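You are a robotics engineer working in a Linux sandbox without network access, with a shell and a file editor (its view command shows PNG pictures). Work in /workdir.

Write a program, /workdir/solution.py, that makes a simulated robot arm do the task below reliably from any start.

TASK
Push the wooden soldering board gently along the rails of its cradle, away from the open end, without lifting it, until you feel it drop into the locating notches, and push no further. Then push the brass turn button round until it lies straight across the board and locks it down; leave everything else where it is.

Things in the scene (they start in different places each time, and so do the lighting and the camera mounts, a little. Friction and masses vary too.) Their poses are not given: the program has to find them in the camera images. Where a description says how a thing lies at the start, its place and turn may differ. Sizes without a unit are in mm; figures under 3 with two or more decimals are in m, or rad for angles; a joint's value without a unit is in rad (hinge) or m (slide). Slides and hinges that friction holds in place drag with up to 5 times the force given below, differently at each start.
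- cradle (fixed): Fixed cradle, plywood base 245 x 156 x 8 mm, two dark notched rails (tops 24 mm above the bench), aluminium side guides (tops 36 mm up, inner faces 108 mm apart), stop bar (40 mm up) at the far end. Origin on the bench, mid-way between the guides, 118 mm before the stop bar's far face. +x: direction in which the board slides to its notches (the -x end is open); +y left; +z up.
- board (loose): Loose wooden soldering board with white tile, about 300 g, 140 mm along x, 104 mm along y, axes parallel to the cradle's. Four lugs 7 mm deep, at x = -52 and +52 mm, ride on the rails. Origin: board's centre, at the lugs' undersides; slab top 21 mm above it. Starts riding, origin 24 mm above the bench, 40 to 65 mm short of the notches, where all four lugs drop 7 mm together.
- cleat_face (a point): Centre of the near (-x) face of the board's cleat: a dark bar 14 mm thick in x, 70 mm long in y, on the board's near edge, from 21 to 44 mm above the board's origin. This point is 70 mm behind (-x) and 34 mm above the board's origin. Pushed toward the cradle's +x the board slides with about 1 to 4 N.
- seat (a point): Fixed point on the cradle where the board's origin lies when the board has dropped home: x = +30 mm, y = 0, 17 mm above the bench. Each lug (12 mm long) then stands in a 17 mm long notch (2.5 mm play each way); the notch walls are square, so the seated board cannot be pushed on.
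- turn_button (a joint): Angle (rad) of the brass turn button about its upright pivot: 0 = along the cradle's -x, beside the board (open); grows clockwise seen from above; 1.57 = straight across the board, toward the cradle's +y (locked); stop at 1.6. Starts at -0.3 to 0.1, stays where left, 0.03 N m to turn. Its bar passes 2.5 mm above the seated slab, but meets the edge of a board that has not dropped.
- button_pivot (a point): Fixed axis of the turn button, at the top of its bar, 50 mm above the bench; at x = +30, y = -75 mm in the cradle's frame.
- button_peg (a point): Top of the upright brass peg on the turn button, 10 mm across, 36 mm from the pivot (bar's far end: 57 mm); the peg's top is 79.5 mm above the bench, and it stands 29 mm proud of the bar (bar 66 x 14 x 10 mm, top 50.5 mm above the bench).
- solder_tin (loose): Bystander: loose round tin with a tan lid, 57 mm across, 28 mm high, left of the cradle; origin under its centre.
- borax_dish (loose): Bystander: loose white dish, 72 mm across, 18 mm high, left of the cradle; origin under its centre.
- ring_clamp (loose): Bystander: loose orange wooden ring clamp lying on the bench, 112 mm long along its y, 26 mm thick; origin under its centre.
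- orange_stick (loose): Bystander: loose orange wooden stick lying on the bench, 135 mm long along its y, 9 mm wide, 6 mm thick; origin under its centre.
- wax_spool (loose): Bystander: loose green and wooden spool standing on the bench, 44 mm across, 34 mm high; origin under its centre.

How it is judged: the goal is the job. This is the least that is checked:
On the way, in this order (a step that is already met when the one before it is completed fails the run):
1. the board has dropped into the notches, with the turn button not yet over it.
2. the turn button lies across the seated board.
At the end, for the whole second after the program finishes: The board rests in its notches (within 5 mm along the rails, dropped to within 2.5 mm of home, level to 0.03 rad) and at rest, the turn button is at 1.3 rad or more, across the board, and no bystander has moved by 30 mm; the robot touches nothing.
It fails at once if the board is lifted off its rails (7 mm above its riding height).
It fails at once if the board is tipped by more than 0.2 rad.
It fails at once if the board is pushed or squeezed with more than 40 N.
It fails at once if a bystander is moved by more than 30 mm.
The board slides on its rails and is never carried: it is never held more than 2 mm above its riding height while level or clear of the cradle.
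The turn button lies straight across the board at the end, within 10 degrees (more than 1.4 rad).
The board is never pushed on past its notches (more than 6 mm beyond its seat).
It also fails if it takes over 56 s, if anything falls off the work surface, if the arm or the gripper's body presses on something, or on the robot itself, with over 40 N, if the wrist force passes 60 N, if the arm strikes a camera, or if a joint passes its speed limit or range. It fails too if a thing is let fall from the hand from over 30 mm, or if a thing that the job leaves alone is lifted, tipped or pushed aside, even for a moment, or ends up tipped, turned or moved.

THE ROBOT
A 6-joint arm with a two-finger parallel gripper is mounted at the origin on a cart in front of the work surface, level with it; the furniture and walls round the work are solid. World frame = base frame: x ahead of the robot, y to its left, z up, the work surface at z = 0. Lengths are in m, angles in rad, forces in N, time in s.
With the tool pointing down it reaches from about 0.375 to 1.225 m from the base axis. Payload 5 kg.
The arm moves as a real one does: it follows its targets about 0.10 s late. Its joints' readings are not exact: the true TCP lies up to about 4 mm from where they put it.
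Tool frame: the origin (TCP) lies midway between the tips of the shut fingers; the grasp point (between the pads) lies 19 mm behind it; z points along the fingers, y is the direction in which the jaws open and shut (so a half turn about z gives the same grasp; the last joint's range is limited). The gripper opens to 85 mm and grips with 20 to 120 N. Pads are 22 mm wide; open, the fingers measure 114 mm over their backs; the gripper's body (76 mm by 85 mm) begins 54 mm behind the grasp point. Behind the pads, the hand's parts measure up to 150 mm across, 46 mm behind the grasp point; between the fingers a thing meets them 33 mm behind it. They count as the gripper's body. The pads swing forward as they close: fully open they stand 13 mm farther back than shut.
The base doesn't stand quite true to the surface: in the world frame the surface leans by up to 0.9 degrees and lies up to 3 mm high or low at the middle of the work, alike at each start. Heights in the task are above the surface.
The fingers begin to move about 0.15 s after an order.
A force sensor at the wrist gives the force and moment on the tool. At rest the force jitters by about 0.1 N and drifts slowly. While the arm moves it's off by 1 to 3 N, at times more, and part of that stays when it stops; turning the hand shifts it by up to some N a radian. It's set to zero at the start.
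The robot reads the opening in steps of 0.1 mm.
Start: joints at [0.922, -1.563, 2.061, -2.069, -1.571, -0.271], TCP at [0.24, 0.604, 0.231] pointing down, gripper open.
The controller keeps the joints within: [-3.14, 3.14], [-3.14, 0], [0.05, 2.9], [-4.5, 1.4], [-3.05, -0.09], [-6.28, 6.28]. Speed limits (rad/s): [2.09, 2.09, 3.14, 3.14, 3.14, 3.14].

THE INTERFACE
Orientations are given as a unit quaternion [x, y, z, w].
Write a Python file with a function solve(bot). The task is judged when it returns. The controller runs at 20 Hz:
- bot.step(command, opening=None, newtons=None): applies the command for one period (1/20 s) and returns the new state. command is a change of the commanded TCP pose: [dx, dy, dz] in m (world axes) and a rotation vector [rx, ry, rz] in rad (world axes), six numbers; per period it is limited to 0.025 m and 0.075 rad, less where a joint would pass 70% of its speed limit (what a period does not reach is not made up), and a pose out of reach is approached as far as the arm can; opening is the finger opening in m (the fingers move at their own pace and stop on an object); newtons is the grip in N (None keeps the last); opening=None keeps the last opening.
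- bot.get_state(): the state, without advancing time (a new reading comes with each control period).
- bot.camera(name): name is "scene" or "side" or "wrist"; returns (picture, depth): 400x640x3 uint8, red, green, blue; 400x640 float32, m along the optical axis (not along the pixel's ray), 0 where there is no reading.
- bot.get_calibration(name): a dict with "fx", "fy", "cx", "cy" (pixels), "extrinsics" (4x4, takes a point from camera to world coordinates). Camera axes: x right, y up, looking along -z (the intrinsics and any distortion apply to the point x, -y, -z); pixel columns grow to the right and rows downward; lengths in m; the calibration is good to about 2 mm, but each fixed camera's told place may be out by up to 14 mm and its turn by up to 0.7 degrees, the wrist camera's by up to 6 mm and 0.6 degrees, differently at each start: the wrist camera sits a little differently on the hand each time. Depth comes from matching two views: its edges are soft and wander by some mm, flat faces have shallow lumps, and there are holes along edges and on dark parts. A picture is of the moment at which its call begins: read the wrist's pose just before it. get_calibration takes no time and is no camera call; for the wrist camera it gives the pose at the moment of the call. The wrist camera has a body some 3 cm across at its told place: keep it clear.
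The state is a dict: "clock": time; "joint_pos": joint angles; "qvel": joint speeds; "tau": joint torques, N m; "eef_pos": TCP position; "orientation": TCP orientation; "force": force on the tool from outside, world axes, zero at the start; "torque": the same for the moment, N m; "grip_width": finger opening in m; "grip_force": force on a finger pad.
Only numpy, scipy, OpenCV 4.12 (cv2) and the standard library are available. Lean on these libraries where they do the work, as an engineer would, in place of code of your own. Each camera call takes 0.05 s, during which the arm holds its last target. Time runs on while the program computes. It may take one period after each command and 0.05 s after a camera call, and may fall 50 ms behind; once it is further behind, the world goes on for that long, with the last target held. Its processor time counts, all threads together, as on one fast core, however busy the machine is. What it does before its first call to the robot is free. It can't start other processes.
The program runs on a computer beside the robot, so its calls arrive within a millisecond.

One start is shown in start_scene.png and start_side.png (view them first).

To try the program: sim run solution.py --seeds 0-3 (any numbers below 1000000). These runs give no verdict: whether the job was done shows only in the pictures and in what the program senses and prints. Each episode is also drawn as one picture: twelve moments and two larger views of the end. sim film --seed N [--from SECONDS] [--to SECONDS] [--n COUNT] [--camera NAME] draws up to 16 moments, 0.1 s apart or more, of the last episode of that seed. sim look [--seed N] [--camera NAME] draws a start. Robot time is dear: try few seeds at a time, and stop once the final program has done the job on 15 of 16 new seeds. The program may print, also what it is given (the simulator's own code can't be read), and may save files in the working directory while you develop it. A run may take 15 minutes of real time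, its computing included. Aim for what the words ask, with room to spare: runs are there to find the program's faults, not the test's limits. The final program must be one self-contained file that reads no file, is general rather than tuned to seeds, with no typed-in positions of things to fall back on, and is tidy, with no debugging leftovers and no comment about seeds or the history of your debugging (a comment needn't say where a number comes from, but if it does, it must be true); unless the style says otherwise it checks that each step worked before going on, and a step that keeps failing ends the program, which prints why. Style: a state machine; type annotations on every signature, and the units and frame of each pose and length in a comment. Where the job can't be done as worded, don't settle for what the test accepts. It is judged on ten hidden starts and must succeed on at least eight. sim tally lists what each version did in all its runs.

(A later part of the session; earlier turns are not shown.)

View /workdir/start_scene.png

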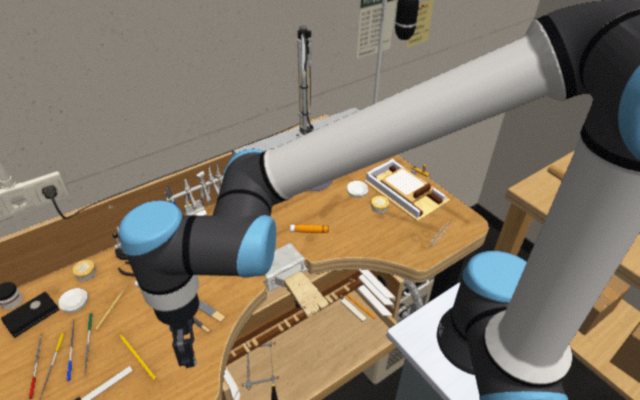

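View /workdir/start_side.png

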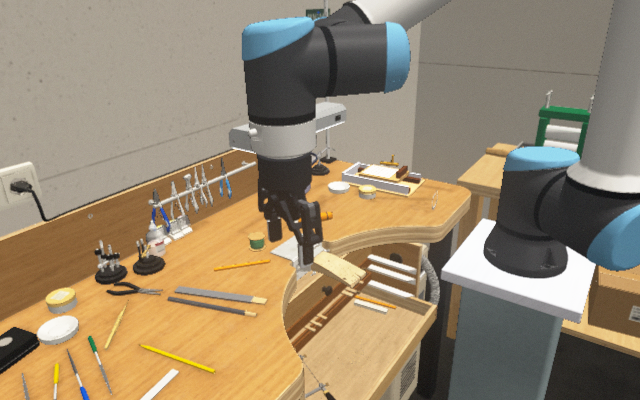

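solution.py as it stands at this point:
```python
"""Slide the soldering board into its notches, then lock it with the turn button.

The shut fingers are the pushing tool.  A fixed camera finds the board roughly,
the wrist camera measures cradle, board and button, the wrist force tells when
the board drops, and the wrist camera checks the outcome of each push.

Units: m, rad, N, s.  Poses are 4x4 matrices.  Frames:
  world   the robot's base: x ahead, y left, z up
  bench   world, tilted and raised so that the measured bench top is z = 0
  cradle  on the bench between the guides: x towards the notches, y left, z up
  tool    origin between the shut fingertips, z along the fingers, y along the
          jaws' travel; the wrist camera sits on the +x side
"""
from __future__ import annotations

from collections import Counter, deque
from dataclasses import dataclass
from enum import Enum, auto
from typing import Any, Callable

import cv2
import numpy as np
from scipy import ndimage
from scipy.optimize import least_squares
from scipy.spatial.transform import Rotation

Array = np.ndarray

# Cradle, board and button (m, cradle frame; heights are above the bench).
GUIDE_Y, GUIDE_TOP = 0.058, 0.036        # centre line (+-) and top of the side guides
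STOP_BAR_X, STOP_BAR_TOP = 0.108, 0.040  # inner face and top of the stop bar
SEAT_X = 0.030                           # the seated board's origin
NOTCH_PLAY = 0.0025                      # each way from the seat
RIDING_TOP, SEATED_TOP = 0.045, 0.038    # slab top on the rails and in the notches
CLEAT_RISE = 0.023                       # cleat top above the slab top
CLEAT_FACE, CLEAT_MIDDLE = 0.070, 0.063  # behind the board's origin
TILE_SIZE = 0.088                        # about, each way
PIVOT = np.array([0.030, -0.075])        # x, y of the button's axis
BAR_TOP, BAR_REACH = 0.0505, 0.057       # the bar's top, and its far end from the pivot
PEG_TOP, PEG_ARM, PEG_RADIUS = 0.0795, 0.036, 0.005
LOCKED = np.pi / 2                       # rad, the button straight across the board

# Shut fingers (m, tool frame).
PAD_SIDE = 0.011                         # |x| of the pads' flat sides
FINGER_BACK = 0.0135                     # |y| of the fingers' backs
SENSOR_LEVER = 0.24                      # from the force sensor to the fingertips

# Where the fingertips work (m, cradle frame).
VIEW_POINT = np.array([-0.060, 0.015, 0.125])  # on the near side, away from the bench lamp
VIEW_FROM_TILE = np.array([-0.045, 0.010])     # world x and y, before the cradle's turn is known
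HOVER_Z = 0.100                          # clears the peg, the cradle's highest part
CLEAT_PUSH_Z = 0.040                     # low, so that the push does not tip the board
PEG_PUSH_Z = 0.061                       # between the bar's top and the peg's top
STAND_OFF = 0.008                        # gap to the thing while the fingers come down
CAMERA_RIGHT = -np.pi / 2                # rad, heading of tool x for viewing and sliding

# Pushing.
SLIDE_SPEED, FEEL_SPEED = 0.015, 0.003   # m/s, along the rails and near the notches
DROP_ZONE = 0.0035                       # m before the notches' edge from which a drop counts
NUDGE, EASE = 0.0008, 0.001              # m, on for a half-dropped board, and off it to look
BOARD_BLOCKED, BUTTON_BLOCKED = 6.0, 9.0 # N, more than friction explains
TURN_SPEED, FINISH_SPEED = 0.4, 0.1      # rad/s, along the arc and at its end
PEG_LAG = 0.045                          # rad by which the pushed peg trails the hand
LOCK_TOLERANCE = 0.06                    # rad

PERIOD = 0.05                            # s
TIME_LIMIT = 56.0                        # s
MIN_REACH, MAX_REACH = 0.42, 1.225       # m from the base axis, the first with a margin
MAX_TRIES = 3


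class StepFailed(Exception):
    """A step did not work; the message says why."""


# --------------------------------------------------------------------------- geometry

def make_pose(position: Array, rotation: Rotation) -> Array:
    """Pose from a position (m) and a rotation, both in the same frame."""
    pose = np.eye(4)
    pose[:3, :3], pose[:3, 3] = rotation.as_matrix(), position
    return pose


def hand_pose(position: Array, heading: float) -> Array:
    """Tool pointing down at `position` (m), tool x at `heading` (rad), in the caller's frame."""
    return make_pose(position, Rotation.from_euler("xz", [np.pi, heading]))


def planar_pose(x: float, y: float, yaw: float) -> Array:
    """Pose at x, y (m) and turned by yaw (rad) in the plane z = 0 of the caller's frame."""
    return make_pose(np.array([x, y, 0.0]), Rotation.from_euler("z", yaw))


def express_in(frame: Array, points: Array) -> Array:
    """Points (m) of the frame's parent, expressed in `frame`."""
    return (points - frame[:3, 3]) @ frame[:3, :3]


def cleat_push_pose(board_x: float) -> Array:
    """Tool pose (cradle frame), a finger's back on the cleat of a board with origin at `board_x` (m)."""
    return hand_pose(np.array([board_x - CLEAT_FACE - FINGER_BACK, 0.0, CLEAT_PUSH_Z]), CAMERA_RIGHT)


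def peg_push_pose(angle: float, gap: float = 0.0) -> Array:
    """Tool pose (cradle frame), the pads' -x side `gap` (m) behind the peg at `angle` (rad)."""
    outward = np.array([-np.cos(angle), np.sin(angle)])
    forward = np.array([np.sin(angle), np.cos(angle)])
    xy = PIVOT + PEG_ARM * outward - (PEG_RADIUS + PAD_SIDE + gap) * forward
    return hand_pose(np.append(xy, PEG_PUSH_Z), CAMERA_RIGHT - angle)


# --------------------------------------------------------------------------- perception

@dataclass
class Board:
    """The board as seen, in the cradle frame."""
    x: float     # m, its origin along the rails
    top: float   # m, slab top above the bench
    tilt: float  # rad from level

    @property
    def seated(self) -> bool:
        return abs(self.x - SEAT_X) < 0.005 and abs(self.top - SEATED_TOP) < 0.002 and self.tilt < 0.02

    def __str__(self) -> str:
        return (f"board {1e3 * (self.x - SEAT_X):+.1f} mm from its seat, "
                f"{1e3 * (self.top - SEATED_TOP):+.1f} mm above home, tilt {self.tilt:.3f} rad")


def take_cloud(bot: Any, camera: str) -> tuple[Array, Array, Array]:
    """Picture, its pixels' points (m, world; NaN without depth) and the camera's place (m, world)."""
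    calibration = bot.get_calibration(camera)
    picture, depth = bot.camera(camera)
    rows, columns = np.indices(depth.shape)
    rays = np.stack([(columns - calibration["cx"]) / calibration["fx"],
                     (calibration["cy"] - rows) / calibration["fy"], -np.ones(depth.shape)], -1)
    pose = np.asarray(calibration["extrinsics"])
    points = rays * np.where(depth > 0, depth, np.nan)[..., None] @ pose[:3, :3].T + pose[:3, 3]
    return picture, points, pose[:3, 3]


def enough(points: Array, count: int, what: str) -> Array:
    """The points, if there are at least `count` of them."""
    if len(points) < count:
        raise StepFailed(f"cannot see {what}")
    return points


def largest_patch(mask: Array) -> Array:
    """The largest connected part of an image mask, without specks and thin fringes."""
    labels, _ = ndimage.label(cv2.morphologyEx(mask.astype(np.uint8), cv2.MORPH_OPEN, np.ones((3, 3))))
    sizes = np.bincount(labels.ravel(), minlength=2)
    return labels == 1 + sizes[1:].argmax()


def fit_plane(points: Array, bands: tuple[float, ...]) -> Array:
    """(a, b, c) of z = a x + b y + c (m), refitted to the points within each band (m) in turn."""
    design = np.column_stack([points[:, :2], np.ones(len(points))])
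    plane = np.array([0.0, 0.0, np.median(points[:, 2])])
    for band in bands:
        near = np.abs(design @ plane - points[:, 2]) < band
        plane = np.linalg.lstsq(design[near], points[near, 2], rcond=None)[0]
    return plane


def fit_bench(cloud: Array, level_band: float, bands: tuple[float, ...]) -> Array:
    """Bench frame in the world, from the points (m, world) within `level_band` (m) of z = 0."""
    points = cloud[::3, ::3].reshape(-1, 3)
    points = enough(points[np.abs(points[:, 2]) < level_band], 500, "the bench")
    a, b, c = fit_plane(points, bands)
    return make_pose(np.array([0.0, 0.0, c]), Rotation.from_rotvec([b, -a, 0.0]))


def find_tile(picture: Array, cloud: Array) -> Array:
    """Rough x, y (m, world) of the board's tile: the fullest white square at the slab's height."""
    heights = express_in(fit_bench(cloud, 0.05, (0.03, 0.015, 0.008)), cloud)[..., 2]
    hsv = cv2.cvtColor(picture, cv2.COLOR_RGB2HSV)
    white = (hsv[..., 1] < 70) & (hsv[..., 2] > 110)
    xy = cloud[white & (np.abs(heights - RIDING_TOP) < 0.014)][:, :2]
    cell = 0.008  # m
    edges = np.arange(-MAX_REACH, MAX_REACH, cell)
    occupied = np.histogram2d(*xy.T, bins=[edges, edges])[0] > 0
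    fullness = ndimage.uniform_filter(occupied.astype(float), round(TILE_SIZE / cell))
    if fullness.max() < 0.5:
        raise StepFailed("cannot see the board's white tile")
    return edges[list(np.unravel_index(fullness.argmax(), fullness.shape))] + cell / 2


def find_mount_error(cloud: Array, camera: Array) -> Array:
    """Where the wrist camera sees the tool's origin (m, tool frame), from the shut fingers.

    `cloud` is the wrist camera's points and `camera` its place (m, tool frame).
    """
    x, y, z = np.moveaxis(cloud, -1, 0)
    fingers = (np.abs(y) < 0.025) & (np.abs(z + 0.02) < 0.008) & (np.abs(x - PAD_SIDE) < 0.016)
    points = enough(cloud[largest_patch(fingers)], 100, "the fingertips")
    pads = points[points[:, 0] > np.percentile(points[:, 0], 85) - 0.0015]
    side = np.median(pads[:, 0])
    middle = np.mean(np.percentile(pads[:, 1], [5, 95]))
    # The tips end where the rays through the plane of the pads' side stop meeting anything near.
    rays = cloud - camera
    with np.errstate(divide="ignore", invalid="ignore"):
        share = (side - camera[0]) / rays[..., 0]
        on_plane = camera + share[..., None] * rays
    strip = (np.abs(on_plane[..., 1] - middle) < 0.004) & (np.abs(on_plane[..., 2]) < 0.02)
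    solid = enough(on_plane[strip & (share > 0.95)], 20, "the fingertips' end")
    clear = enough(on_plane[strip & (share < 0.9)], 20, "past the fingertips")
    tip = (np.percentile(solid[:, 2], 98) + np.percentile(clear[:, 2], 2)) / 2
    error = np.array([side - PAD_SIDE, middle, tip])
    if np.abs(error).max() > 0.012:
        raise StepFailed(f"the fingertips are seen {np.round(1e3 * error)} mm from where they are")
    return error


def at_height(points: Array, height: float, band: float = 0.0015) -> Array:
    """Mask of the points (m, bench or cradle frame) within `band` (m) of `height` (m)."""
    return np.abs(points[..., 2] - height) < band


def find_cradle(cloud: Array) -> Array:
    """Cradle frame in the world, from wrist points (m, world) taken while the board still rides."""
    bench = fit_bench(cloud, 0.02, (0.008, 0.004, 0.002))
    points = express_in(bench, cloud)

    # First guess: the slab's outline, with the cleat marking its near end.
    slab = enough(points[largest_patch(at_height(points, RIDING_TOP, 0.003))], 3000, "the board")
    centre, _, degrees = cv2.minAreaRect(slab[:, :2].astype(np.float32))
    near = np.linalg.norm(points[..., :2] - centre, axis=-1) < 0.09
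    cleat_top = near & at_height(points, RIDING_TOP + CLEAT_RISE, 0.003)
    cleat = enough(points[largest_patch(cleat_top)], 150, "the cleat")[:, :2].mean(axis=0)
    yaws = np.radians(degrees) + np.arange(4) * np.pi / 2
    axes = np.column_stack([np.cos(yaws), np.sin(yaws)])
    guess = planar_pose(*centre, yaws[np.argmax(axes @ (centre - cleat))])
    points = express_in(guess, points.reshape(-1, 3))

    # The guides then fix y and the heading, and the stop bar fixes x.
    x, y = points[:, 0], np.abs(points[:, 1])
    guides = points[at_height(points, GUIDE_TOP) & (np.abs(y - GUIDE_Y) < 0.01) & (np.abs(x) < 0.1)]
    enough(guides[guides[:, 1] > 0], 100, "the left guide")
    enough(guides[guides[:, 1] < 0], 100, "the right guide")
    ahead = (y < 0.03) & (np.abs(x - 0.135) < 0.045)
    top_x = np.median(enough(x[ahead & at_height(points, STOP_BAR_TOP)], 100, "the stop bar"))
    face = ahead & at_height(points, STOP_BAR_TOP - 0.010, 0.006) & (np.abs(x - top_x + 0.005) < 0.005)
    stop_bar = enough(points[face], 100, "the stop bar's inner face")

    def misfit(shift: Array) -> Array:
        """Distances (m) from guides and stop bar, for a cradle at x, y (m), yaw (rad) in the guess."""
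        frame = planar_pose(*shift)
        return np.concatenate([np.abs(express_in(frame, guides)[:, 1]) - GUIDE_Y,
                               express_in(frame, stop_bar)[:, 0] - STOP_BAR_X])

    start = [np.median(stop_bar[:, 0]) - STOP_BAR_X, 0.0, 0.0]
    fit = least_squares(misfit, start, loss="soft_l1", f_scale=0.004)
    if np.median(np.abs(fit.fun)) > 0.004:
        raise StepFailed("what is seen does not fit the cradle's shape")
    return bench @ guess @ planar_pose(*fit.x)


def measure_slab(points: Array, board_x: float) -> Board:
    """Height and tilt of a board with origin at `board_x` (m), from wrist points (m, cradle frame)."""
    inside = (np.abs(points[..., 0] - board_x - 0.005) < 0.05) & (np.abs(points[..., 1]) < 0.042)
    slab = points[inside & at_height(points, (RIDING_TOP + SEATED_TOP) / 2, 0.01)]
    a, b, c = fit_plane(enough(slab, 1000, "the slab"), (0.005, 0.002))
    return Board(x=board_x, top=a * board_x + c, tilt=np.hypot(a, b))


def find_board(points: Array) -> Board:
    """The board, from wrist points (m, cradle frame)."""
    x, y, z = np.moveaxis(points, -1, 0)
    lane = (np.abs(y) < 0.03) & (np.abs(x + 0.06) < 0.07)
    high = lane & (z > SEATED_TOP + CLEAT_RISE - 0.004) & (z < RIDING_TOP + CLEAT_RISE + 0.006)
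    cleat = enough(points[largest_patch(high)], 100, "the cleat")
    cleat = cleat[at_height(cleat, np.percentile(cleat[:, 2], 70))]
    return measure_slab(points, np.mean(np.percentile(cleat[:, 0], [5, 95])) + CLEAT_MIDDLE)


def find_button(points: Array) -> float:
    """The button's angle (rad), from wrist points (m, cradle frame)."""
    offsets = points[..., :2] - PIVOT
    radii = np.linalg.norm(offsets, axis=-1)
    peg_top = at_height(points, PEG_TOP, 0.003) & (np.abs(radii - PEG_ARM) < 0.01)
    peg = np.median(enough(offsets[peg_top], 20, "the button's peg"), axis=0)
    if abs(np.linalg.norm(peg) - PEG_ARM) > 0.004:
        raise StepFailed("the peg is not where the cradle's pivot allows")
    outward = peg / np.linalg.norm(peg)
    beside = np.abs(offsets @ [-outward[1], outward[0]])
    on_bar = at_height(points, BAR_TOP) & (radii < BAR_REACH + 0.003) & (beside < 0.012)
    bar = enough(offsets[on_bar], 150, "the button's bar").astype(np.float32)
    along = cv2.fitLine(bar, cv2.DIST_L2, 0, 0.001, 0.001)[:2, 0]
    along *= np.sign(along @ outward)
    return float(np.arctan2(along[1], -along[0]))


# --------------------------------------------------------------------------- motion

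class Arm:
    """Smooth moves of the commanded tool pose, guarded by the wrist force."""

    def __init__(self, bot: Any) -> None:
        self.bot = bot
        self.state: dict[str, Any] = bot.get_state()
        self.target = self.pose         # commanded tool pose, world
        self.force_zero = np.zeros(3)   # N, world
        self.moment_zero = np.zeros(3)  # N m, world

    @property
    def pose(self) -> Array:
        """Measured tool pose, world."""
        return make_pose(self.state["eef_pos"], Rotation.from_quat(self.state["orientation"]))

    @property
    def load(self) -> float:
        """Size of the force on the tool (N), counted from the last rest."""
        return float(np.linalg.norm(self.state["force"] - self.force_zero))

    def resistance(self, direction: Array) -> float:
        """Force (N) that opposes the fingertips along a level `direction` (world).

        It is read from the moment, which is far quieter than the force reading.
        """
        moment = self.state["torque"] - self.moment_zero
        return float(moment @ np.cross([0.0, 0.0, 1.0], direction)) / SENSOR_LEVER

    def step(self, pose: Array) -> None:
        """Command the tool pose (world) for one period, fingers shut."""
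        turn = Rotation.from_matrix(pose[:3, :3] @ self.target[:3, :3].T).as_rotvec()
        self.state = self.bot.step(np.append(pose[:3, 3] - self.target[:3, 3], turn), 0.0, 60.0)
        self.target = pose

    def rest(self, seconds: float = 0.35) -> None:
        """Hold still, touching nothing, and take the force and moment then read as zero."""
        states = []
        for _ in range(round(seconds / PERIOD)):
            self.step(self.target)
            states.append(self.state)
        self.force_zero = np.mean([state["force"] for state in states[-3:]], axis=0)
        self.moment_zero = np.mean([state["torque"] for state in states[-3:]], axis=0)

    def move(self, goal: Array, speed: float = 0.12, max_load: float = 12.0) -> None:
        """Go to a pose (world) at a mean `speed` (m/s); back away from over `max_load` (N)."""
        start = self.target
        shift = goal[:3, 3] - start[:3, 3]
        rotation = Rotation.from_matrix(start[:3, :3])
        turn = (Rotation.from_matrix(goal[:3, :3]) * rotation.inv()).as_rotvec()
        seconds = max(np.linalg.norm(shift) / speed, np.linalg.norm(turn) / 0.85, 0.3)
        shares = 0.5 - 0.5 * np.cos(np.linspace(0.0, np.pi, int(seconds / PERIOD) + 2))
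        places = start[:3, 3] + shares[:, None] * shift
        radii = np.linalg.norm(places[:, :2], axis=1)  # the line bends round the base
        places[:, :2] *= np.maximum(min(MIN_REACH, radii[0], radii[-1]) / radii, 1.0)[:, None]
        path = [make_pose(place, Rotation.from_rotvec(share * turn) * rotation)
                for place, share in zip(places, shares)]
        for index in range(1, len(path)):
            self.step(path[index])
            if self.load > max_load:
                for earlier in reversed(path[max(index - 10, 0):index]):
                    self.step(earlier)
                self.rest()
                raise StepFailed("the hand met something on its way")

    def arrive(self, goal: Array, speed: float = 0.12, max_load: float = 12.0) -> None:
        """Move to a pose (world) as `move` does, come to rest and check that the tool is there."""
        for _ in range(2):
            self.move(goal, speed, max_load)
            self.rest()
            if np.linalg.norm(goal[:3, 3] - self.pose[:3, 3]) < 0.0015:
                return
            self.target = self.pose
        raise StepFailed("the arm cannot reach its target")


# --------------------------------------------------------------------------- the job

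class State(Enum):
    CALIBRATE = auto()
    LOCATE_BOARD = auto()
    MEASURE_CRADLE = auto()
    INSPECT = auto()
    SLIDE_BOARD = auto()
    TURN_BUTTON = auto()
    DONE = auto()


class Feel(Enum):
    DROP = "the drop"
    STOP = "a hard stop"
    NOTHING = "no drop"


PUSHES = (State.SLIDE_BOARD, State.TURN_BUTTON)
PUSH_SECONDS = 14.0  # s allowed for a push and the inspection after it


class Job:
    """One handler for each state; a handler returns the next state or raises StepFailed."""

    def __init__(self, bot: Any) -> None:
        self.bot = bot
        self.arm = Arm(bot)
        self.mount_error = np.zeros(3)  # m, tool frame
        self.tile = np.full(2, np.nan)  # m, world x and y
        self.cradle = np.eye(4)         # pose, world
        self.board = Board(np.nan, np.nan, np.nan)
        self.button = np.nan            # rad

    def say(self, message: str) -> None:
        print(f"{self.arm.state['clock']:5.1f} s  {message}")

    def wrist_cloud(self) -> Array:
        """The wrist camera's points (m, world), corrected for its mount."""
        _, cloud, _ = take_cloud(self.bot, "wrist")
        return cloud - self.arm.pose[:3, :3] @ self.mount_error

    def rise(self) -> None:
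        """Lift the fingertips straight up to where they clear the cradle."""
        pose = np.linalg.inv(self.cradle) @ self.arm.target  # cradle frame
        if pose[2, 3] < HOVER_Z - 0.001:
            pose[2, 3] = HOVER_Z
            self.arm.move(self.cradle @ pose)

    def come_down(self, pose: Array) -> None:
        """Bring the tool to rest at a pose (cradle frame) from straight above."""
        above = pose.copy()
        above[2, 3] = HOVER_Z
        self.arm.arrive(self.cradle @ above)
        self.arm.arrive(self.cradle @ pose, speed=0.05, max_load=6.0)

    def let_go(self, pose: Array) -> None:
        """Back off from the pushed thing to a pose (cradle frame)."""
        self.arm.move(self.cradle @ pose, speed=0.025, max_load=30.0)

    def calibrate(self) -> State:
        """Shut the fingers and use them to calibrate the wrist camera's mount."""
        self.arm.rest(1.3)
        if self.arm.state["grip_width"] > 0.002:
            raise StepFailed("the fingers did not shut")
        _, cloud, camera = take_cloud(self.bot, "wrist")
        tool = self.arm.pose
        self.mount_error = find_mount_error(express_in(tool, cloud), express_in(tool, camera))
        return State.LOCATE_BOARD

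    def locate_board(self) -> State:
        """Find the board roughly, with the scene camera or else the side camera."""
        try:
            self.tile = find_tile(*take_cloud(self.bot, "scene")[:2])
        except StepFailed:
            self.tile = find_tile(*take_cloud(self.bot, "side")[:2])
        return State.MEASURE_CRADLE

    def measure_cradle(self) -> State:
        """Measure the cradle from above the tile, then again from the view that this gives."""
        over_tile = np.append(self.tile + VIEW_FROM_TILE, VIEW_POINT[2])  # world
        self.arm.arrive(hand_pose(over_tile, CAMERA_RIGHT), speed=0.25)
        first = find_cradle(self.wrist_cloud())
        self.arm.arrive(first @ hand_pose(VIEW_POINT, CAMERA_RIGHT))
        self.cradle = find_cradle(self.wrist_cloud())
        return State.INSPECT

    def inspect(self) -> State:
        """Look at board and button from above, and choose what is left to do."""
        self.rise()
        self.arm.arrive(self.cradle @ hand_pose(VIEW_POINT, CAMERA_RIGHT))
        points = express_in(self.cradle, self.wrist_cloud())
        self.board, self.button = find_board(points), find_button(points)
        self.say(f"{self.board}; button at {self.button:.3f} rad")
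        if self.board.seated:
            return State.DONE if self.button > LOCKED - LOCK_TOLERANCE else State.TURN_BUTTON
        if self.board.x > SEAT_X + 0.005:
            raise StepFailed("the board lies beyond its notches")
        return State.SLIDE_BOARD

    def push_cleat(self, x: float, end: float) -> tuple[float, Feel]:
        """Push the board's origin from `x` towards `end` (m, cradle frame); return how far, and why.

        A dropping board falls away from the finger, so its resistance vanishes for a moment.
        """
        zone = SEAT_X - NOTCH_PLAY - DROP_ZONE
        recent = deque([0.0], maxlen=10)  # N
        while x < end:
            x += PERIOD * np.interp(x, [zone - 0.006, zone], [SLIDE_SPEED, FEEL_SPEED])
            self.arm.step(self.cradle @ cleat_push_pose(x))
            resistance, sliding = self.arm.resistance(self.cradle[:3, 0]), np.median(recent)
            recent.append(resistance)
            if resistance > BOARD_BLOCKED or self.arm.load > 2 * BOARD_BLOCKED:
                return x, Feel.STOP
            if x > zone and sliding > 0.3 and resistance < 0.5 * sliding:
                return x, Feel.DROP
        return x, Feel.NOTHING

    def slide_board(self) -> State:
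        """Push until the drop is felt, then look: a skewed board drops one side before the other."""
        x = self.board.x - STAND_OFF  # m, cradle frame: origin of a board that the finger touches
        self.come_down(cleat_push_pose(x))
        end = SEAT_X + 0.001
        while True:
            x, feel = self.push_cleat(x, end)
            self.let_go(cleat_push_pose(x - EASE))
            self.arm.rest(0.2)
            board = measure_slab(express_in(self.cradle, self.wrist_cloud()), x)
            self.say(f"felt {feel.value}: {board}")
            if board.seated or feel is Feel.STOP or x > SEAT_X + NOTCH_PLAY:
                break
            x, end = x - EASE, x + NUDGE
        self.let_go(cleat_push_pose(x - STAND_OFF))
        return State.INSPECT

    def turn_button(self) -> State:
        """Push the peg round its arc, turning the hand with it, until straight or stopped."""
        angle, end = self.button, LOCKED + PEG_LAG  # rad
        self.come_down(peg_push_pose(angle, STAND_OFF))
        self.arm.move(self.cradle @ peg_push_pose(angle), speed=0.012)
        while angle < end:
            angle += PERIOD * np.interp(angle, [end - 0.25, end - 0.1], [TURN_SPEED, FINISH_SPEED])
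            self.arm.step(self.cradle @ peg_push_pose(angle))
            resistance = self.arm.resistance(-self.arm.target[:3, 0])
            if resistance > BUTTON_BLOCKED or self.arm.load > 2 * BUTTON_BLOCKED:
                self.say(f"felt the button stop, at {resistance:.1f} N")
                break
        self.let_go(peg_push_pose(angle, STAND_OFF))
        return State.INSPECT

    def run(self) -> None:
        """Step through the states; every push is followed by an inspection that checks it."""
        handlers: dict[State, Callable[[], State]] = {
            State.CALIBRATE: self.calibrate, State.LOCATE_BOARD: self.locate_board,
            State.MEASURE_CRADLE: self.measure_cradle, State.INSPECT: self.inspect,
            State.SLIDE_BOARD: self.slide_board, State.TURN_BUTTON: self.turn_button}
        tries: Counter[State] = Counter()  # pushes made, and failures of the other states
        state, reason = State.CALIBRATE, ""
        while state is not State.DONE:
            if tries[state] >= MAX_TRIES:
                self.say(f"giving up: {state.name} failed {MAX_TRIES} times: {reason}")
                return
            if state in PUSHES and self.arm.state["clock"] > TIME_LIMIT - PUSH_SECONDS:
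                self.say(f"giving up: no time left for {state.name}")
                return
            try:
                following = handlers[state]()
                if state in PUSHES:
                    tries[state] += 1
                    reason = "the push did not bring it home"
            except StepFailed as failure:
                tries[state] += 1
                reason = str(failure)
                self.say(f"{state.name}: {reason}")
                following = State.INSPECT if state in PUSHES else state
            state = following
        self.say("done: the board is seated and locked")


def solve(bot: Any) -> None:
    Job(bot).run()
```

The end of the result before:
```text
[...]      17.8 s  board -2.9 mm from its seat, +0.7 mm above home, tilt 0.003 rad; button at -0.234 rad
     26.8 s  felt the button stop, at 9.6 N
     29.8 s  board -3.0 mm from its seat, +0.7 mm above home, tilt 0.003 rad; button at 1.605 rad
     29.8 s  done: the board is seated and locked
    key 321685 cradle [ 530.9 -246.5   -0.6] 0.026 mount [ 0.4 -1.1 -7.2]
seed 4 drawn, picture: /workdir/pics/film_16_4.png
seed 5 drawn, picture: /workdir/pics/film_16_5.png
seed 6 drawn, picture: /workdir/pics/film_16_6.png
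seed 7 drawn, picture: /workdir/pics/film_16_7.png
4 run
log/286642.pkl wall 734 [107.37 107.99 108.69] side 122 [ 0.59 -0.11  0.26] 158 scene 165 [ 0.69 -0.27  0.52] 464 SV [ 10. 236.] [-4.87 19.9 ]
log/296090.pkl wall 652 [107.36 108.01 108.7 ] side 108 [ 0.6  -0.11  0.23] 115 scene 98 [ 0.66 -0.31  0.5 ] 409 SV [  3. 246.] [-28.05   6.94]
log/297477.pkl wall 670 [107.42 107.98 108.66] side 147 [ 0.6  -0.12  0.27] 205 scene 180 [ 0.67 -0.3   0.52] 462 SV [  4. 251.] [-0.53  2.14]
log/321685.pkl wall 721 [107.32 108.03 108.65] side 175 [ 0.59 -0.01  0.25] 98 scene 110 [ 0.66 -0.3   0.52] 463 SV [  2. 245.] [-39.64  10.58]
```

```bash
cd /workdir; python3 - <<'E'
s=open('solution.py').read()
def rep(a,b):
    global s
    assert s.count(a)==1,a
    s=s.replace(a,b)
rep("PEG_LAG = 0.045 ","PEG_LAG = 0.02  ")
rep("np.abs(z + 0.02) < 0.008","np.abs(z + 0.025) < 0.008")
rep("np.abs(on_plane[..., 2]) < 0.02)","np.abs(on_plane[..., 2]) < 0.03)")
rep("np.abs(error).max() > 0.012","np.abs(error).max() > 0.018")
rep('NOTHING = "no drop"','NOTHING = "nothing new"')
open('solution.py','w').write(s)
E
cat > t5.py <<'E'
exec(open('t1.py').read().split('for f in')[0])
for f in sorted(glob.glob('log/*.pkl')+glob.glob('old/[0-9]*.pkl')):
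    L=pickle.load(open(f,'rb'));n,c,im,dep,s=[k for k in L['cams'] if k[0]=='wrist'][0]
    _,P,cc=take_cloud(B((c,im,dep)),n);T=make_pose(s['eef_pos'],Rotation.from_quat(s['orientation']))
    d={}
    for s,n,z in L['steps']:
        if n[0]=='move':
            k=[a for a in n if a!='arrive'][1];d[k]=max(d.get(k,0),round(float(np.linalg.norm(s['force']-z[:3])),1))
    print(f,L['mount']*1e3,find_mount_error(express_in(T,P),express_in(T,cc))*1e3,d, np.max([s['joint_pos'] for s,_,_ in L['steps']],0)[2].round(2))
try: find_tile(im*0,P)
except StepFailed as e: print(e)
E
python3 t5.py; cat solution.py
```

```text
log/286642.pkl [  0.77   1.97 -11.15] [  0.77   2.36 -11.14] {'measure_cradle': 3.4, 'inspect': 2.5, 'come_down': 2.1, 'let_go': 4.5, 'rise': 2.0, 'turn_button': 0.6} 2.6
log/296090.pkl [ 1.54  0.35 -1.4 ] [ 1.54  0.43 -1.4 ] {'measure_cradle': 3.7, 'inspect': 2.2, 'come_down': 2.4, 'let_go': 8.8, 'rise': 2.7, 'turn_button': 1.0} 2.53
log/297477.pkl [ 5.17  1.93 -4.29] [ 5.17  1.92 -4.28] {'measure_cradle': 3.8, 'inspect': 2.4, 'come_down': 2.1, 'let_go': 7.4, 'rise': 2.8, 'turn_button': 0.9} 2.63
log/321685.pkl [ 0.42 -1.12 -7.22] [ 0.51 -1.08 -7.4 ] {'measure_cradle': 3.8, 'inspect': 2.5, 'come_down': 2.2, 'let_go': 11.7, 'rise': 2.4, 'turn_button': 0.6} 2.53
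old/286704.pkl [-1.56 -3.74 -7.73] [-1.5  -3.75 -7.84] {'find_cradle': 4.6, 'inspect': 1.9, 'come_down': 2.1, 'slide_board': 13.6, 'rise': 2.5, 'turn_button': 5.7} 2.64
old/296090.pkl [ 1.54  0.35 -1.4 ] [ 1.54  0.43 -1.4 ] {'measure_cradle': 3.7, 'inspect': 2.6, 'come_down': 2.9, 'let_go': 10.9, 'rise': 2.7, 'turn_button': 0.8} 2.53
old/297477.pkl [ 5.17  1.93 -4.29] [ 5.17  1.92 -4.28] {'measure_cradle': 3.8, 'inspect': 2.5, 'come_down': 2.7, 'let_go': 8.3, 'rise': 3.0, 'turn_button': 0.7} 2.63
old/301331.pkl [ 1.25  0.54 -8.84] [ 1.25  0.66 -8.42] {'measure_cradle': 3.3, 'inspect': 2.3, 'come_down': 2.4, 'let_go': 4.5, 'rise': 2.6, 'turn_button': 0.9} 2.59
old/306298.pkl [-2.39  2.17 -8.22] [-2.38  2.31 -8.31] {'find_cradle': 3.5, 'inspect': 2.6, 'come_down': 2.1, 'slide_board': 14.9, 'rise': 2.7, 'turn_button': 6.8} 2.55
old/313522.pkl [-3.71  1.22 -4.67] [-3.62  1.25 -5.37] {'measure_cradle': 2.9, 'inspect': 2.3, 'come_down': 2.5, 'let_go': 8.4, 'rise': 2.3, 'turn_button': 0.7} 2.58
cannot see the board's white tile
"""Slide the soldering board into its notches, then lock it with the turn button.

The shut fingers are the pushing tool.  A fixed camera finds the board roughly,
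the wrist camera measures cradle, board and button, the wrist force tells when
the board drops, and the wrist camera checks the outcome of each push.

Units: m, rad, N, s.  Poses are 4x4 matrices.  Frames:
  world   the robot's base: x ahead, y left, z up
  bench   world, tilted and raised so that the measured bench top is z = 0
  cradle  on the bench between the guides: x towards the notches, y left, z up
  tool    origin between the shut fingertips, z along the fingers, y along the
          jaws' travel; the wrist camera sits on the +x side
"""
from __future__ import annotations

from collections import Counter, deque
from dataclasses import dataclass
from enum import Enum, auto
from typing import Any, Callable

import cv2
import numpy as np
from scipy import ndimage
from scipy.optimize import least_squares
from scipy.spatial.transform import Rotation

Array = np.ndarray

# Cradle, board and button (m, cradle frame; heights are above the bench).
GUIDE_Y, GUIDE_TOP = 0.058, 0.036        # centre line (+-) and top of the side guides
STOP_BAR_X, STOP_BAR_TOP = 0.108, 0.040  # inner face and top of the stop bar
SEAT_X = 0.030                           # the seated board's origin
NOTCH_PLAY = 0.0025                      # each way from the seat
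RIDING_TOP, SEATED_TOP = 0.045, 0.038    # slab top on the rails and in the notches
CLEAT_RISE = 0.023                       # cleat top above the slab top
CLEAT_FACE, CLEAT_MIDDLE = 0.070, 0.063  # behind the board's origin
TILE_SIZE = 0.088                        # about, each way
PIVOT = np.array([0.030, -0.075])        # x, y of the button's axis
BAR_TOP, BAR_REACH = 0.0505, 0.057       # the bar's top, and its far end from the pivot
PEG_TOP, PEG_ARM, PEG_RADIUS = 0.0795, 0.036, 0.005
LOCKED = np.pi / 2                       # rad, the button straight across the board

# Shut fingers (m, tool frame).
PAD_SIDE = 0.011                         # |x| of the pads' flat sides
FINGER_BACK = 0.0135                     # |y| of the fingers' backs
SENSOR_LEVER = 0.24                      # from the force sensor to the fingertips

# Where the fingertips work (m, cradle frame).
VIEW_POINT = np.array([-0.060, 0.015, 0.125])  # on the near side, away from the bench lamp
VIEW_FROM_TILE = np.array([-0.045, 0.010])     # world x and y, before the cradle's turn is known
HOVER_Z = 0.100                          # clears the peg, the cradle's highest part
CLEAT_PUSH_Z = 0.040                     # low, so that the push does not tip the board
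PEG_PUSH_Z = 0.061                       # between the bar's top and the peg's top
STAND_OFF = 0.008                        # gap to the thing while the fingers come down
CAMERA_RIGHT = -np.pi / 2                # rad, heading of tool x for viewing and sliding

# Pushing.
SLIDE_SPEED, FEEL_SPEED = 0.015, 0.003   # m/s, along the rails and near the notches
DROP_ZONE = 0.0035                       # m before the notches' edge from which a drop counts
NUDGE, EASE = 0.0008, 0.001              # m, on for a half-dropped board, and off it to look
BOARD_BLOCKED, BUTTON_BLOCKED = 6.0, 9.0 # N, more than friction explains
TURN_SPEED, FINISH_SPEED = 0.4, 0.1      # rad/s, along the arc and at its end
PEG_LAG = 0.02                           # rad by which the pushed peg trails the hand
LOCK_TOLERANCE = 0.06                    # rad

PERIOD = 0.05                            # s
TIME_LIMIT = 56.0                        # s
MIN_REACH, MAX_REACH = 0.42, 1.225       # m from the base axis, the first with a margin
MAX_TRIES = 3


class StepFailed(Exception):
    """A step did not work; the message says why."""


# --------------------------------------------------------------------------- geometry

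def make_pose(position: Array, rotation: Rotation) -> Array:
    """Pose from a position (m) and a rotation, both in the same frame."""
    pose = np.eye(4)
    pose[:3, :3], pose[:3, 3] = rotation.as_matrix(), position
    return pose


def hand_pose(position: Array, heading: float) -> Array:
    """Tool pointing down at `position` (m), tool x at `heading` (rad), in the caller's frame."""
    return make_pose(position, Rotation.from_euler("xz", [np.pi, heading]))


def planar_pose(x: float, y: float, yaw: float) -> Array:
    """Pose at x, y (m) and turned by yaw (rad) in the plane z = 0 of the caller's frame."""
    return make_pose(np.array([x, y, 0.0]), Rotation.from_euler("z", yaw))


def express_in(frame: Array, points: Array) -> Array:
    """Points (m) of the frame's parent, expressed in `frame`."""
    return (points - frame[:3, 3]) @ frame[:3, :3]


def cleat_push_pose(board_x: float) -> Array:
    """Tool pose (cradle frame), a finger's back on the cleat of a board with origin at `board_x` (m)."""
    return hand_pose(np.array([board_x - CLEAT_FACE - FINGER_BACK, 0.0, CLEAT_PUSH_Z]), CAMERA_RIGHT)


def peg_push_pose(angle: float, gap: float = 0.0) -> Array:
    """Tool pose (cradle frame), the pads' -x side `gap` (m) behind the peg at `angle` (rad)."""
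    outward = np.array([-np.cos(angle), np.sin(angle)])
    forward = np.array([np.sin(angle), np.cos(angle)])
    xy = PIVOT + PEG_ARM * outward - (PEG_RADIUS + PAD_SIDE + gap) * forward
    return hand_pose(np.append(xy, PEG_PUSH_Z), CAMERA_RIGHT - angle)


# --------------------------------------------------------------------------- perception

@dataclass
class Board:
    """The board as seen, in the cradle frame."""
    x: float     # m, its origin along the rails
    top: float   # m, slab top above the bench
    tilt: float  # rad from level

    @property
    def seated(self) -> bool:
        return abs(self.x - SEAT_X) < 0.005 and abs(self.top - SEATED_TOP) < 0.002 and self.tilt < 0.02

    def __str__(self) -> str:
        return (f"board {1e3 * (self.x - SEAT_X):+.1f} mm from its seat, "
                f"{1e3 * (self.top - SEATED_TOP):+.1f} mm above home, tilt {self.tilt:.3f} rad")


def take_cloud(bot: Any, camera: str) -> tuple[Array, Array, Array]:
    """Picture, its pixels' points (m, world; NaN without depth) and the camera's place (m, world)."""
    calibration = bot.get_calibration(camera)
    picture, depth = bot.camera(camera)
    rows, columns = np.indices(depth.shape)
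    rays = np.stack([(columns - calibration["cx"]) / calibration["fx"],
                     (calibration["cy"] - rows) / calibration["fy"], -np.ones(depth.shape)], -1)
    pose = np.asarray(calibration["extrinsics"])
    points = rays * np.where(depth > 0, depth, np.nan)[..., None] @ pose[:3, :3].T + pose[:3, 3]
    return picture, points, pose[:3, 3]


def enough(points: Array, count: int, what: str) -> Array:
    """The points, if there are at least `count` of them."""
    if len(points) < count:
        raise StepFailed(f"cannot see {what}")
    return points


def largest_patch(mask: Array) -> Array:
    """The largest connected part of an image mask, without specks and thin fringes."""
    labels, _ = ndimage.label(cv2.morphologyEx(mask.astype(np.uint8), cv2.MORPH_OPEN, np.ones((3, 3))))
    sizes = np.bincount(labels.ravel(), minlength=2)
    return labels == 1 + sizes[1:].argmax()


def fit_plane(points: Array, bands: tuple[float, ...]) -> Array:
    """(a, b, c) of z = a x + b y + c (m), refitted to the points within each band (m) in turn."""
    design = np.column_stack([points[:, :2], np.ones(len(points))])
    plane = np.array([0.0, 0.0, np.median(points[:, 2])])
    for band in bands:
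        near = np.abs(design @ plane - points[:, 2]) < band
        plane = np.linalg.lstsq(design[near], points[near, 2], rcond=None)[0]
    return plane


def fit_bench(cloud: Array, level_band: float, bands: tuple[float, ...]) -> Array:
    """Bench frame in the world, from the points (m, world) within `level_band` (m) of z = 0."""
    points = cloud[::3, ::3].reshape(-1, 3)
    points = enough(points[np.abs(points[:, 2]) < level_band], 500, "the bench")
    a, b, c = fit_plane(points, bands)
    return make_pose(np.array([0.0, 0.0, c]), Rotation.from_rotvec([b, -a, 0.0]))


def find_tile(picture: Array, cloud: Array) -> Array:
    """Rough x, y (m, world) of the board's tile: the fullest white square at the slab's height."""
    heights = express_in(fit_bench(cloud, 0.05, (0.03, 0.015, 0.008)), cloud)[..., 2]
    hsv = cv2.cvtColor(picture, cv2.COLOR_RGB2HSV)
    white = (hsv[..., 1] < 70) & (hsv[..., 2] > 110)
    xy = cloud[white & (np.abs(heights - RIDING_TOP) < 0.014)][:, :2]
    cell = 0.008  # m
    edges = np.arange(-MAX_REACH, MAX_REACH, cell)
    occupied = np.histogram2d(*xy.T, bins=[edges, edges])[0] > 0
    fullness = ndimage.uniform_filter(occupied.astype(float), round(TILE_SIZE / cell))
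    if fullness.max() < 0.5:
        raise StepFailed("cannot see the board's white tile")
    return edges[list(np.unravel_index(fullness.argmax(), fullness.shape))] + cell / 2


def find_mount_error(cloud: Array, camera: Array) -> Array:
    """Where the wrist camera sees the tool's origin (m, tool frame), from the shut fingers.

    `cloud` is the wrist camera's points and `camera` its place (m, tool frame).
    """
    x, y, z = np.moveaxis(cloud, -1, 0)
    fingers = (np.abs(y) < 0.025) & (np.abs(z + 0.025) < 0.008) & (np.abs(x - PAD_SIDE) < 0.016)
    points = enough(cloud[largest_patch(fingers)], 100, "the fingertips")
    pads = points[points[:, 0] > np.percentile(points[:, 0], 85) - 0.0015]
    side = np.median(pads[:, 0])
    middle = np.mean(np.percentile(pads[:, 1], [5, 95]))
    # The tips end where the rays through the plane of the pads' side stop meeting anything near.
    rays = cloud - camera
    with np.errstate(divide="ignore", invalid="ignore"):
        share = (side - camera[0]) / rays[..., 0]
        on_plane = camera + share[..., None] * rays
    strip = (np.abs(on_plane[..., 1] - middle) < 0.004) & (np.abs(on_plane[..., 2]) < 0.03)
    solid = enough(on_plane[strip & (share > 0.95)], 20, "the fingertips' end")
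    clear = enough(on_plane[strip & (share < 0.9)], 20, "past the fingertips")
    tip = (np.percentile(solid[:, 2], 98) + np.percentile(clear[:, 2], 2)) / 2
    error = np.array([side - PAD_SIDE, middle, tip])
    if np.abs(error).max() > 0.018:
        raise StepFailed(f"the fingertips are seen {np.round(1e3 * error)} mm from where they are")
    return error


def at_height(points: Array, height: float, band: float = 0.0015) -> Array:
    """Mask of the points (m, bench or cradle frame) within `band` (m) of `height` (m)."""
    return np.abs(points[..., 2] - height) < band


def find_cradle(cloud: Array) -> Array:
    """Cradle frame in the world, from wrist points (m, world) taken while the board still rides."""
    bench = fit_bench(cloud, 0.02, (0.008, 0.004, 0.002))
    points = express_in(bench, cloud)

    # First guess: the slab's outline, with the cleat marking its near end.
    slab = enough(points[largest_patch(at_height(points, RIDING_TOP, 0.003))], 3000, "the board")
    centre, _, degrees = cv2.minAreaRect(slab[:, :2].astype(np.float32))
    near = np.linalg.norm(points[..., :2] - centre, axis=-1) < 0.09
    cleat_top = near & at_height(points, RIDING_TOP + CLEAT_RISE, 0.003)
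    cleat = enough(points[largest_patch(cleat_top)], 150, "the cleat")[:, :2].mean(axis=0)
    yaws = np.radians(degrees) + np.arange(4) * np.pi / 2
    axes = np.column_stack([np.cos(yaws), np.sin(yaws)])
    guess = planar_pose(*centre, yaws[np.argmax(axes @ (centre - cleat))])
    points = express_in(guess, points.reshape(-1, 3))

    # The guides then fix y and the heading, and the stop bar fixes x.
    x, y = points[:, 0], np.abs(points[:, 1])
    guides = points[at_height(points, GUIDE_TOP) & (np.abs(y - GUIDE_Y) < 0.01) & (np.abs(x) < 0.1)]
    enough(guides[guides[:, 1] > 0], 100, "the left guide")
    enough(guides[guides[:, 1] < 0], 100, "the right guide")
    ahead = (y < 0.03) & (np.abs(x - 0.135) < 0.045)
    top_x = np.median(enough(x[ahead & at_height(points, STOP_BAR_TOP)], 100, "the stop bar"))
    face = ahead & at_height(points, STOP_BAR_TOP - 0.010, 0.006) & (np.abs(x - top_x + 0.005) < 0.005)
    stop_bar = enough(points[face], 100, "the stop bar's inner face")

    def misfit(shift: Array) -> Array:
        """Distances (m) from guides and stop bar, for a cradle at x, y (m), yaw (rad) in the guess."""
        frame = planar_pose(*shift)
        return np.concatenate([np.abs(express_in(frame, guides)[:, 1]) - GUIDE_Y,
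                               express_in(frame, stop_bar)[:, 0] - STOP_BAR_X])

    start = [np.median(stop_bar[:, 0]) - STOP_BAR_X, 0.0, 0.0]
    fit = least_squares(misfit, start, loss="soft_l1", f_scale=0.004)
    if np.median(np.abs(fit.fun)) > 0.004:
        raise StepFailed("what is seen does not fit the cradle's shape")
    return bench @ guess @ planar_pose(*fit.x)


def measure_slab(points: Array, board_x: float) -> Board:
    """Height and tilt of a board with origin at `board_x` (m), from wrist points (m, cradle frame)."""
    inside = (np.abs(points[..., 0] - board_x - 0.005) < 0.05) & (np.abs(points[..., 1]) < 0.042)
    slab = points[inside & at_height(points, (RIDING_TOP + SEATED_TOP) / 2, 0.01)]
    a, b, c = fit_plane(enough(slab, 1000, "the slab"), (0.005, 0.002))
    return Board(x=board_x, top=a * board_x + c, tilt=np.hypot(a, b))


def find_board(points: Array) -> Board:
    """The board, from wrist points (m, cradle frame)."""
    x, y, z = np.moveaxis(points, -1, 0)
    lane = (np.abs(y) < 0.03) & (np.abs(x + 0.06) < 0.07)
    high = lane & (z > SEATED_TOP + CLEAT_RISE - 0.004) & (z < RIDING_TOP + CLEAT_RISE + 0.006)
    cleat = enough(points[largest_patch(high)], 100, "the cleat")
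    cleat = cleat[at_height(cleat, np.percentile(cleat[:, 2], 70))]
    return measure_slab(points, np.mean(np.percentile(cleat[:, 0], [5, 95])) + CLEAT_MIDDLE)


def find_button(points: Array) -> float:
    """The button's angle (rad), from wrist points (m, cradle frame)."""
    offsets = points[..., :2] - PIVOT
    radii = np.linalg.norm(offsets, axis=-1)
    peg_top = at_height(points, PEG_TOP, 0.003) & (np.abs(radii - PEG_ARM) < 0.01)
    peg = np.median(enough(offsets[peg_top], 20, "the button's peg"), axis=0)
    if abs(np.linalg.norm(peg) - PEG_ARM) > 0.004:
        raise StepFailed("the peg is not where the cradle's pivot allows")
    outward = peg / np.linalg.norm(peg)
    beside = np.abs(offsets @ [-outward[1], outward[0]])
    on_bar = at_height(points, BAR_TOP) & (radii < BAR_REACH + 0.003) & (beside < 0.012)
    bar = enough(offsets[on_bar], 150, "the button's bar").astype(np.float32)
    along = cv2.fitLine(bar, cv2.DIST_L2, 0, 0.001, 0.001)[:2, 0]
    along *= np.sign(along @ outward)
    return float(np.arctan2(along[1], -along[0]))


# --------------------------------------------------------------------------- motion

class Arm:
    """Smooth moves of the commanded tool pose, guarded by the wrist force."""

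    def __init__(self, bot: Any) -> None:
        self.bot = bot
        self.state: dict[str, Any] = bot.get_state()
        self.target = self.pose         # commanded tool pose, world
        self.force_zero = np.zeros(3)   # N, world
        self.moment_zero = np.zeros(3)  # N m, world

    @property
    def pose(self) -> Array:
        """Measured tool pose, world."""
        return make_pose(self.state["eef_pos"], Rotation.from_quat(self.state["orientation"]))

    @property
    def load(self) -> float:
        """Size of the force on the tool (N), counted from the last rest."""
        return float(np.linalg.norm(self.state["force"] - self.force_zero))

    def resistance(self, direction: Array) -> float:
        """Force (N) that opposes the fingertips along a level `direction` (world).

        It is read from the moment, which is far quieter than the force reading.
        """
        moment = self.state["torque"] - self.moment_zero
        return float(moment @ np.cross([0.0, 0.0, 1.0], direction)) / SENSOR_LEVER

    def step(self, pose: Array) -> None:
        """Command the tool pose (world) for one period, fingers shut."""
        turn = Rotation.from_matrix(pose[:3, :3] @ self.target[:3, :3].T).as_rotvec()
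        self.state = self.bot.step(np.append(pose[:3, 3] - self.target[:3, 3], turn), 0.0, 60.0)
        self.target = pose

    def rest(self, seconds: float = 0.35) -> None:
        """Hold still, touching nothing, and take the force and moment then read as zero."""
        states = []
        for _ in range(round(seconds / PERIOD)):
            self.step(self.target)
            states.append(self.state)
        self.force_zero = np.mean([state["force"] for state in states[-3:]], axis=0)
        self.moment_zero = np.mean([state["torque"] for state in states[-3:]], axis=0)

    def move(self, goal: Array, speed: float = 0.12, max_load: float = 12.0) -> None:
        """Go to a pose (world) at a mean `speed` (m/s); back away from over `max_load` (N)."""
        start = self.target
        shift = goal[:3, 3] - start[:3, 3]
        rotation = Rotation.from_matrix(start[:3, :3])
        turn = (Rotation.from_matrix(goal[:3, :3]) * rotation.inv()).as_rotvec()
        seconds = max(np.linalg.norm(shift) / speed, np.linalg.norm(turn) / 0.85, 0.3)
        shares = 0.5 - 0.5 * np.cos(np.linspace(0.0, np.pi, int(seconds / PERIOD) + 2))
        places = start[:3, 3] + shares[:, None] * shift
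        radii = np.linalg.norm(places[:, :2], axis=1)  # the line bends round the base
        places[:, :2] *= np.maximum(min(MIN_REACH, radii[0], radii[-1]) / radii, 1.0)[:, None]
        path = [make_pose(place, Rotation.from_rotvec(share * turn) * rotation)
                for place, share in zip(places, shares)]
        for index in range(1, len(path)):
            self.step(path[index])
            if self.load > max_load:
                for earlier in reversed(path[max(index - 10, 0):index]):
                    self.step(earlier)
                self.rest()
                raise StepFailed("the hand met something on its way")

    def arrive(self, goal: Array, speed: float = 0.12, max_load: float = 12.0) -> None:
        """Move to a pose (world) as `move` does, come to rest and check that the tool is there."""
        for _ in range(2):
            self.move(goal, speed, max_load)
            self.rest()
            if np.linalg.norm(goal[:3, 3] - self.pose[:3, 3]) < 0.0015:
                return
            self.target = self.pose
        raise StepFailed("the arm cannot reach its target")


# --------------------------------------------------------------------------- the job

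class State(Enum):
    CALIBRATE = auto()
    LOCATE_BOARD = auto()
    MEASURE_CRADLE = auto()
    INSPECT = auto()
    SLIDE_BOARD = auto()
    TURN_BUTTON = auto()
    DONE = auto()


class Feel(Enum):
    DROP = "the drop"
    STOP = "a hard stop"
    NOTHING = "nothing new"


PUSHES = (State.SLIDE_BOARD, State.TURN_BUTTON)
PUSH_SECONDS = 14.0  # s allowed for a push and the inspection after it


class Job:
    """One handler for each state; a handler returns the next state or raises StepFailed."""

    def __init__(self, bot: Any) -> None:
        self.bot = bot
        self.arm = Arm(bot)
        self.mount_error = np.zeros(3)  # m, tool frame
        self.tile = np.full(2, np.nan)  # m, world x and y
        self.cradle = np.eye(4)         # pose, world
        self.board = Board(np.nan, np.nan, np.nan)
        self.button = np.nan            # rad

    def say(self, message: str) -> None:
        print(f"{self.arm.state['clock']:5.1f} s  {message}")

    def wrist_cloud(self) -> Array:
        """The wrist camera's points (m, world), corrected for its mount."""
        _, cloud, _ = take_cloud(self.bot, "wrist")
        return cloud - self.arm.pose[:3, :3] @ self.mount_error

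    def rise(self) -> None:
        """Lift the fingertips straight up to where they clear the cradle."""
        pose = np.linalg.inv(self.cradle) @ self.arm.target  # cradle frame
        if pose[2, 3] < HOVER_Z - 0.001:
            pose[2, 3] = HOVER_Z
            self.arm.move(self.cradle @ pose)

    def come_down(self, pose: Array) -> None:
        """Bring the tool to rest at a pose (cradle frame) from straight above."""
        above = pose.copy()
        above[2, 3] = HOVER_Z
        self.arm.arrive(self.cradle @ above)
        self.arm.arrive(self.cradle @ pose, speed=0.05, max_load=6.0)

    def let_go(self, pose: Array) -> None:
        """Back off from the pushed thing to a pose (cradle frame)."""
        self.arm.move(self.cradle @ pose, speed=0.025, max_load=30.0)

    def calibrate(self) -> State:
        """Shut the fingers and use them to calibrate the wrist camera's mount."""
        self.arm.rest(1.3)
        if self.arm.state["grip_width"] > 0.002:
            raise StepFailed("the fingers did not shut")
        _, cloud, camera = take_cloud(self.bot, "wrist")
        tool = self.arm.pose
        self.mount_error = find_mount_error(express_in(tool, cloud), express_in(tool, camera))
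        return State.LOCATE_BOARD

    def locate_board(self) -> State:
        """Find the board roughly, with the scene camera or else the side camera."""
        try:
            self.tile = find_tile(*take_cloud(self.bot, "scene")[:2])
        except StepFailed:
            self.tile = find_tile(*take_cloud(self.bot, "side")[:2])
        return State.MEASURE_CRADLE

    def measure_cradle(self) -> State:
        """Measure the cradle from above the tile, then again from the view that this gives."""
        over_tile = np.append(self.tile + VIEW_FROM_TILE, VIEW_POINT[2])  # world
        self.arm.arrive(hand_pose(over_tile, CAMERA_RIGHT), speed=0.25)
        first = find_cradle(self.wrist_cloud())
        self.arm.arrive(first @ hand_pose(VIEW_POINT, CAMERA_RIGHT))
        self.cradle = find_cradle(self.wrist_cloud())
        return State.INSPECT

    def inspect(self) -> State:
        """Look at board and button from above, and choose what is left to do."""
        self.rise()
        self.arm.arrive(self.cradle @ hand_pose(VIEW_POINT, CAMERA_RIGHT))
        points = express_in(self.cradle, self.wrist_cloud())
        self.board, self.button = find_board(points), find_button(points)
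        self.say(f"{self.board}; button at {self.button:.3f} rad")
        if self.board.seated:
            return State.DONE if self.button > LOCKED - LOCK_TOLERANCE else State.TURN_BUTTON
        if self.board.x > SEAT_X + 0.005:
            raise StepFailed("the board lies beyond its notches")
        return State.SLIDE_BOARD

    def push_cleat(self, x: float, end: float) -> tuple[float, Feel]:
        """Push the board's origin from `x` towards `end` (m, cradle frame); return how far, and why.

        A dropping board falls away from the finger, so its resistance vanishes for a moment.
        """
        zone = SEAT_X - NOTCH_PLAY - DROP_ZONE
        recent = deque([0.0], maxlen=10)  # N
        while x < end:
            x += PERIOD * np.interp(x, [zone - 0.006, zone], [SLIDE_SPEED, FEEL_SPEED])
            self.arm.step(self.cradle @ cleat_push_pose(x))
            resistance, sliding = self.arm.resistance(self.cradle[:3, 0]), np.median(recent)
            recent.append(resistance)
            if resistance > BOARD_BLOCKED or self.arm.load > 2 * BOARD_BLOCKED:
                return x, Feel.STOP
            if x > zone and sliding > 0.3 and resistance < 0.5 * sliding:
                return x, Feel.DROP
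        return x, Feel.NOTHING

    def slide_board(self) -> State:
        """Push until the drop is felt, then look: a skewed board drops one side before the other."""
        x = self.board.x - STAND_OFF  # m, cradle frame: origin of a board that the finger touches
        self.come_down(cleat_push_pose(x))
        end = SEAT_X + 0.001
        while True:
            x, feel = self.push_cleat(x, end)
            self.let_go(cleat_push_pose(x - EASE))
            self.arm.rest(0.2)
            board = measure_slab(express_in(self.cradle, self.wrist_cloud()), x)
            self.say(f"felt {feel.value}: {board}")
            if board.seated or feel is Feel.STOP or x > SEAT_X + NOTCH_PLAY:
                break
            x, end = x - EASE, x + NUDGE
        self.let_go(cleat_push_pose(x - STAND_OFF))
        return State.INSPECT

    def turn_button(self) -> State:
        """Push the peg round its arc, turning the hand with it, until straight or stopped."""
        angle, end = self.button, LOCKED + PEG_LAG  # rad
        self.come_down(peg_push_pose(angle, STAND_OFF))
        self.arm.move(self.cradle @ peg_push_pose(angle), speed=0.012)
        while angle < end:
            angle += PERIOD * np.interp(angle, [end - 0.25, end - 0.1], [TURN_SPEED, FINISH_SPEED])
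            self.arm.step(self.cradle @ peg_push_pose(angle))
            resistance = self.arm.resistance(-self.arm.target[:3, 0])
            if resistance > BUTTON_BLOCKED or self.arm.load > 2 * BUTTON_BLOCKED:
                self.say(f"felt the button stop, at {resistance:.1f} N")
                break
        self.let_go(peg_push_pose(angle, STAND_OFF))
        return State.INSPECT

    def run(self) -> None:
        """Step through the states; every push is followed by an inspection that checks it."""
        handlers: dict[State, Callable[[], State]] = {
            State.CALIBRATE: self.calibrate, State.LOCATE_BOARD: self.locate_board,
            State.MEASURE_CRADLE: self.measure_cradle, State.INSPECT: self.inspect,
            State.SLIDE_BOARD: self.slide_board, State.TURN_BUTTON: self.turn_button}
        tries: Counter[State] = Counter()  # pushes made, and failures of the other states
        state, reason = State.CALIBRATE, ""
        while state is not State.DONE:
            if tries[state] >= MAX_TRIES:
                self.say(f"giving up: {state.name} failed {MAX_TRIES} times: {reason}")
                return
            if state in PUSHES and self.arm.state["clock"] > TIME_LIMIT - PUSH_SECONDS:
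                self.say(f"giving up: no time left for {state.name}")
                return
            try:
                following = handlers[state]()
                if state in PUSHES:
                    tries[state] += 1
                    reason = "the push did not bring it home"
            except StepFailed as failure:
                tries[state] += 1
                reason = str(failure)
                self.say(f"{state.name}: {reason}")
                following = State.INSPECT if state in PUSHES else state
            state = following
        self.say("done: the board is seated and locked")


def solve(bot: Any) -> None:
    Job(bot).run()
```

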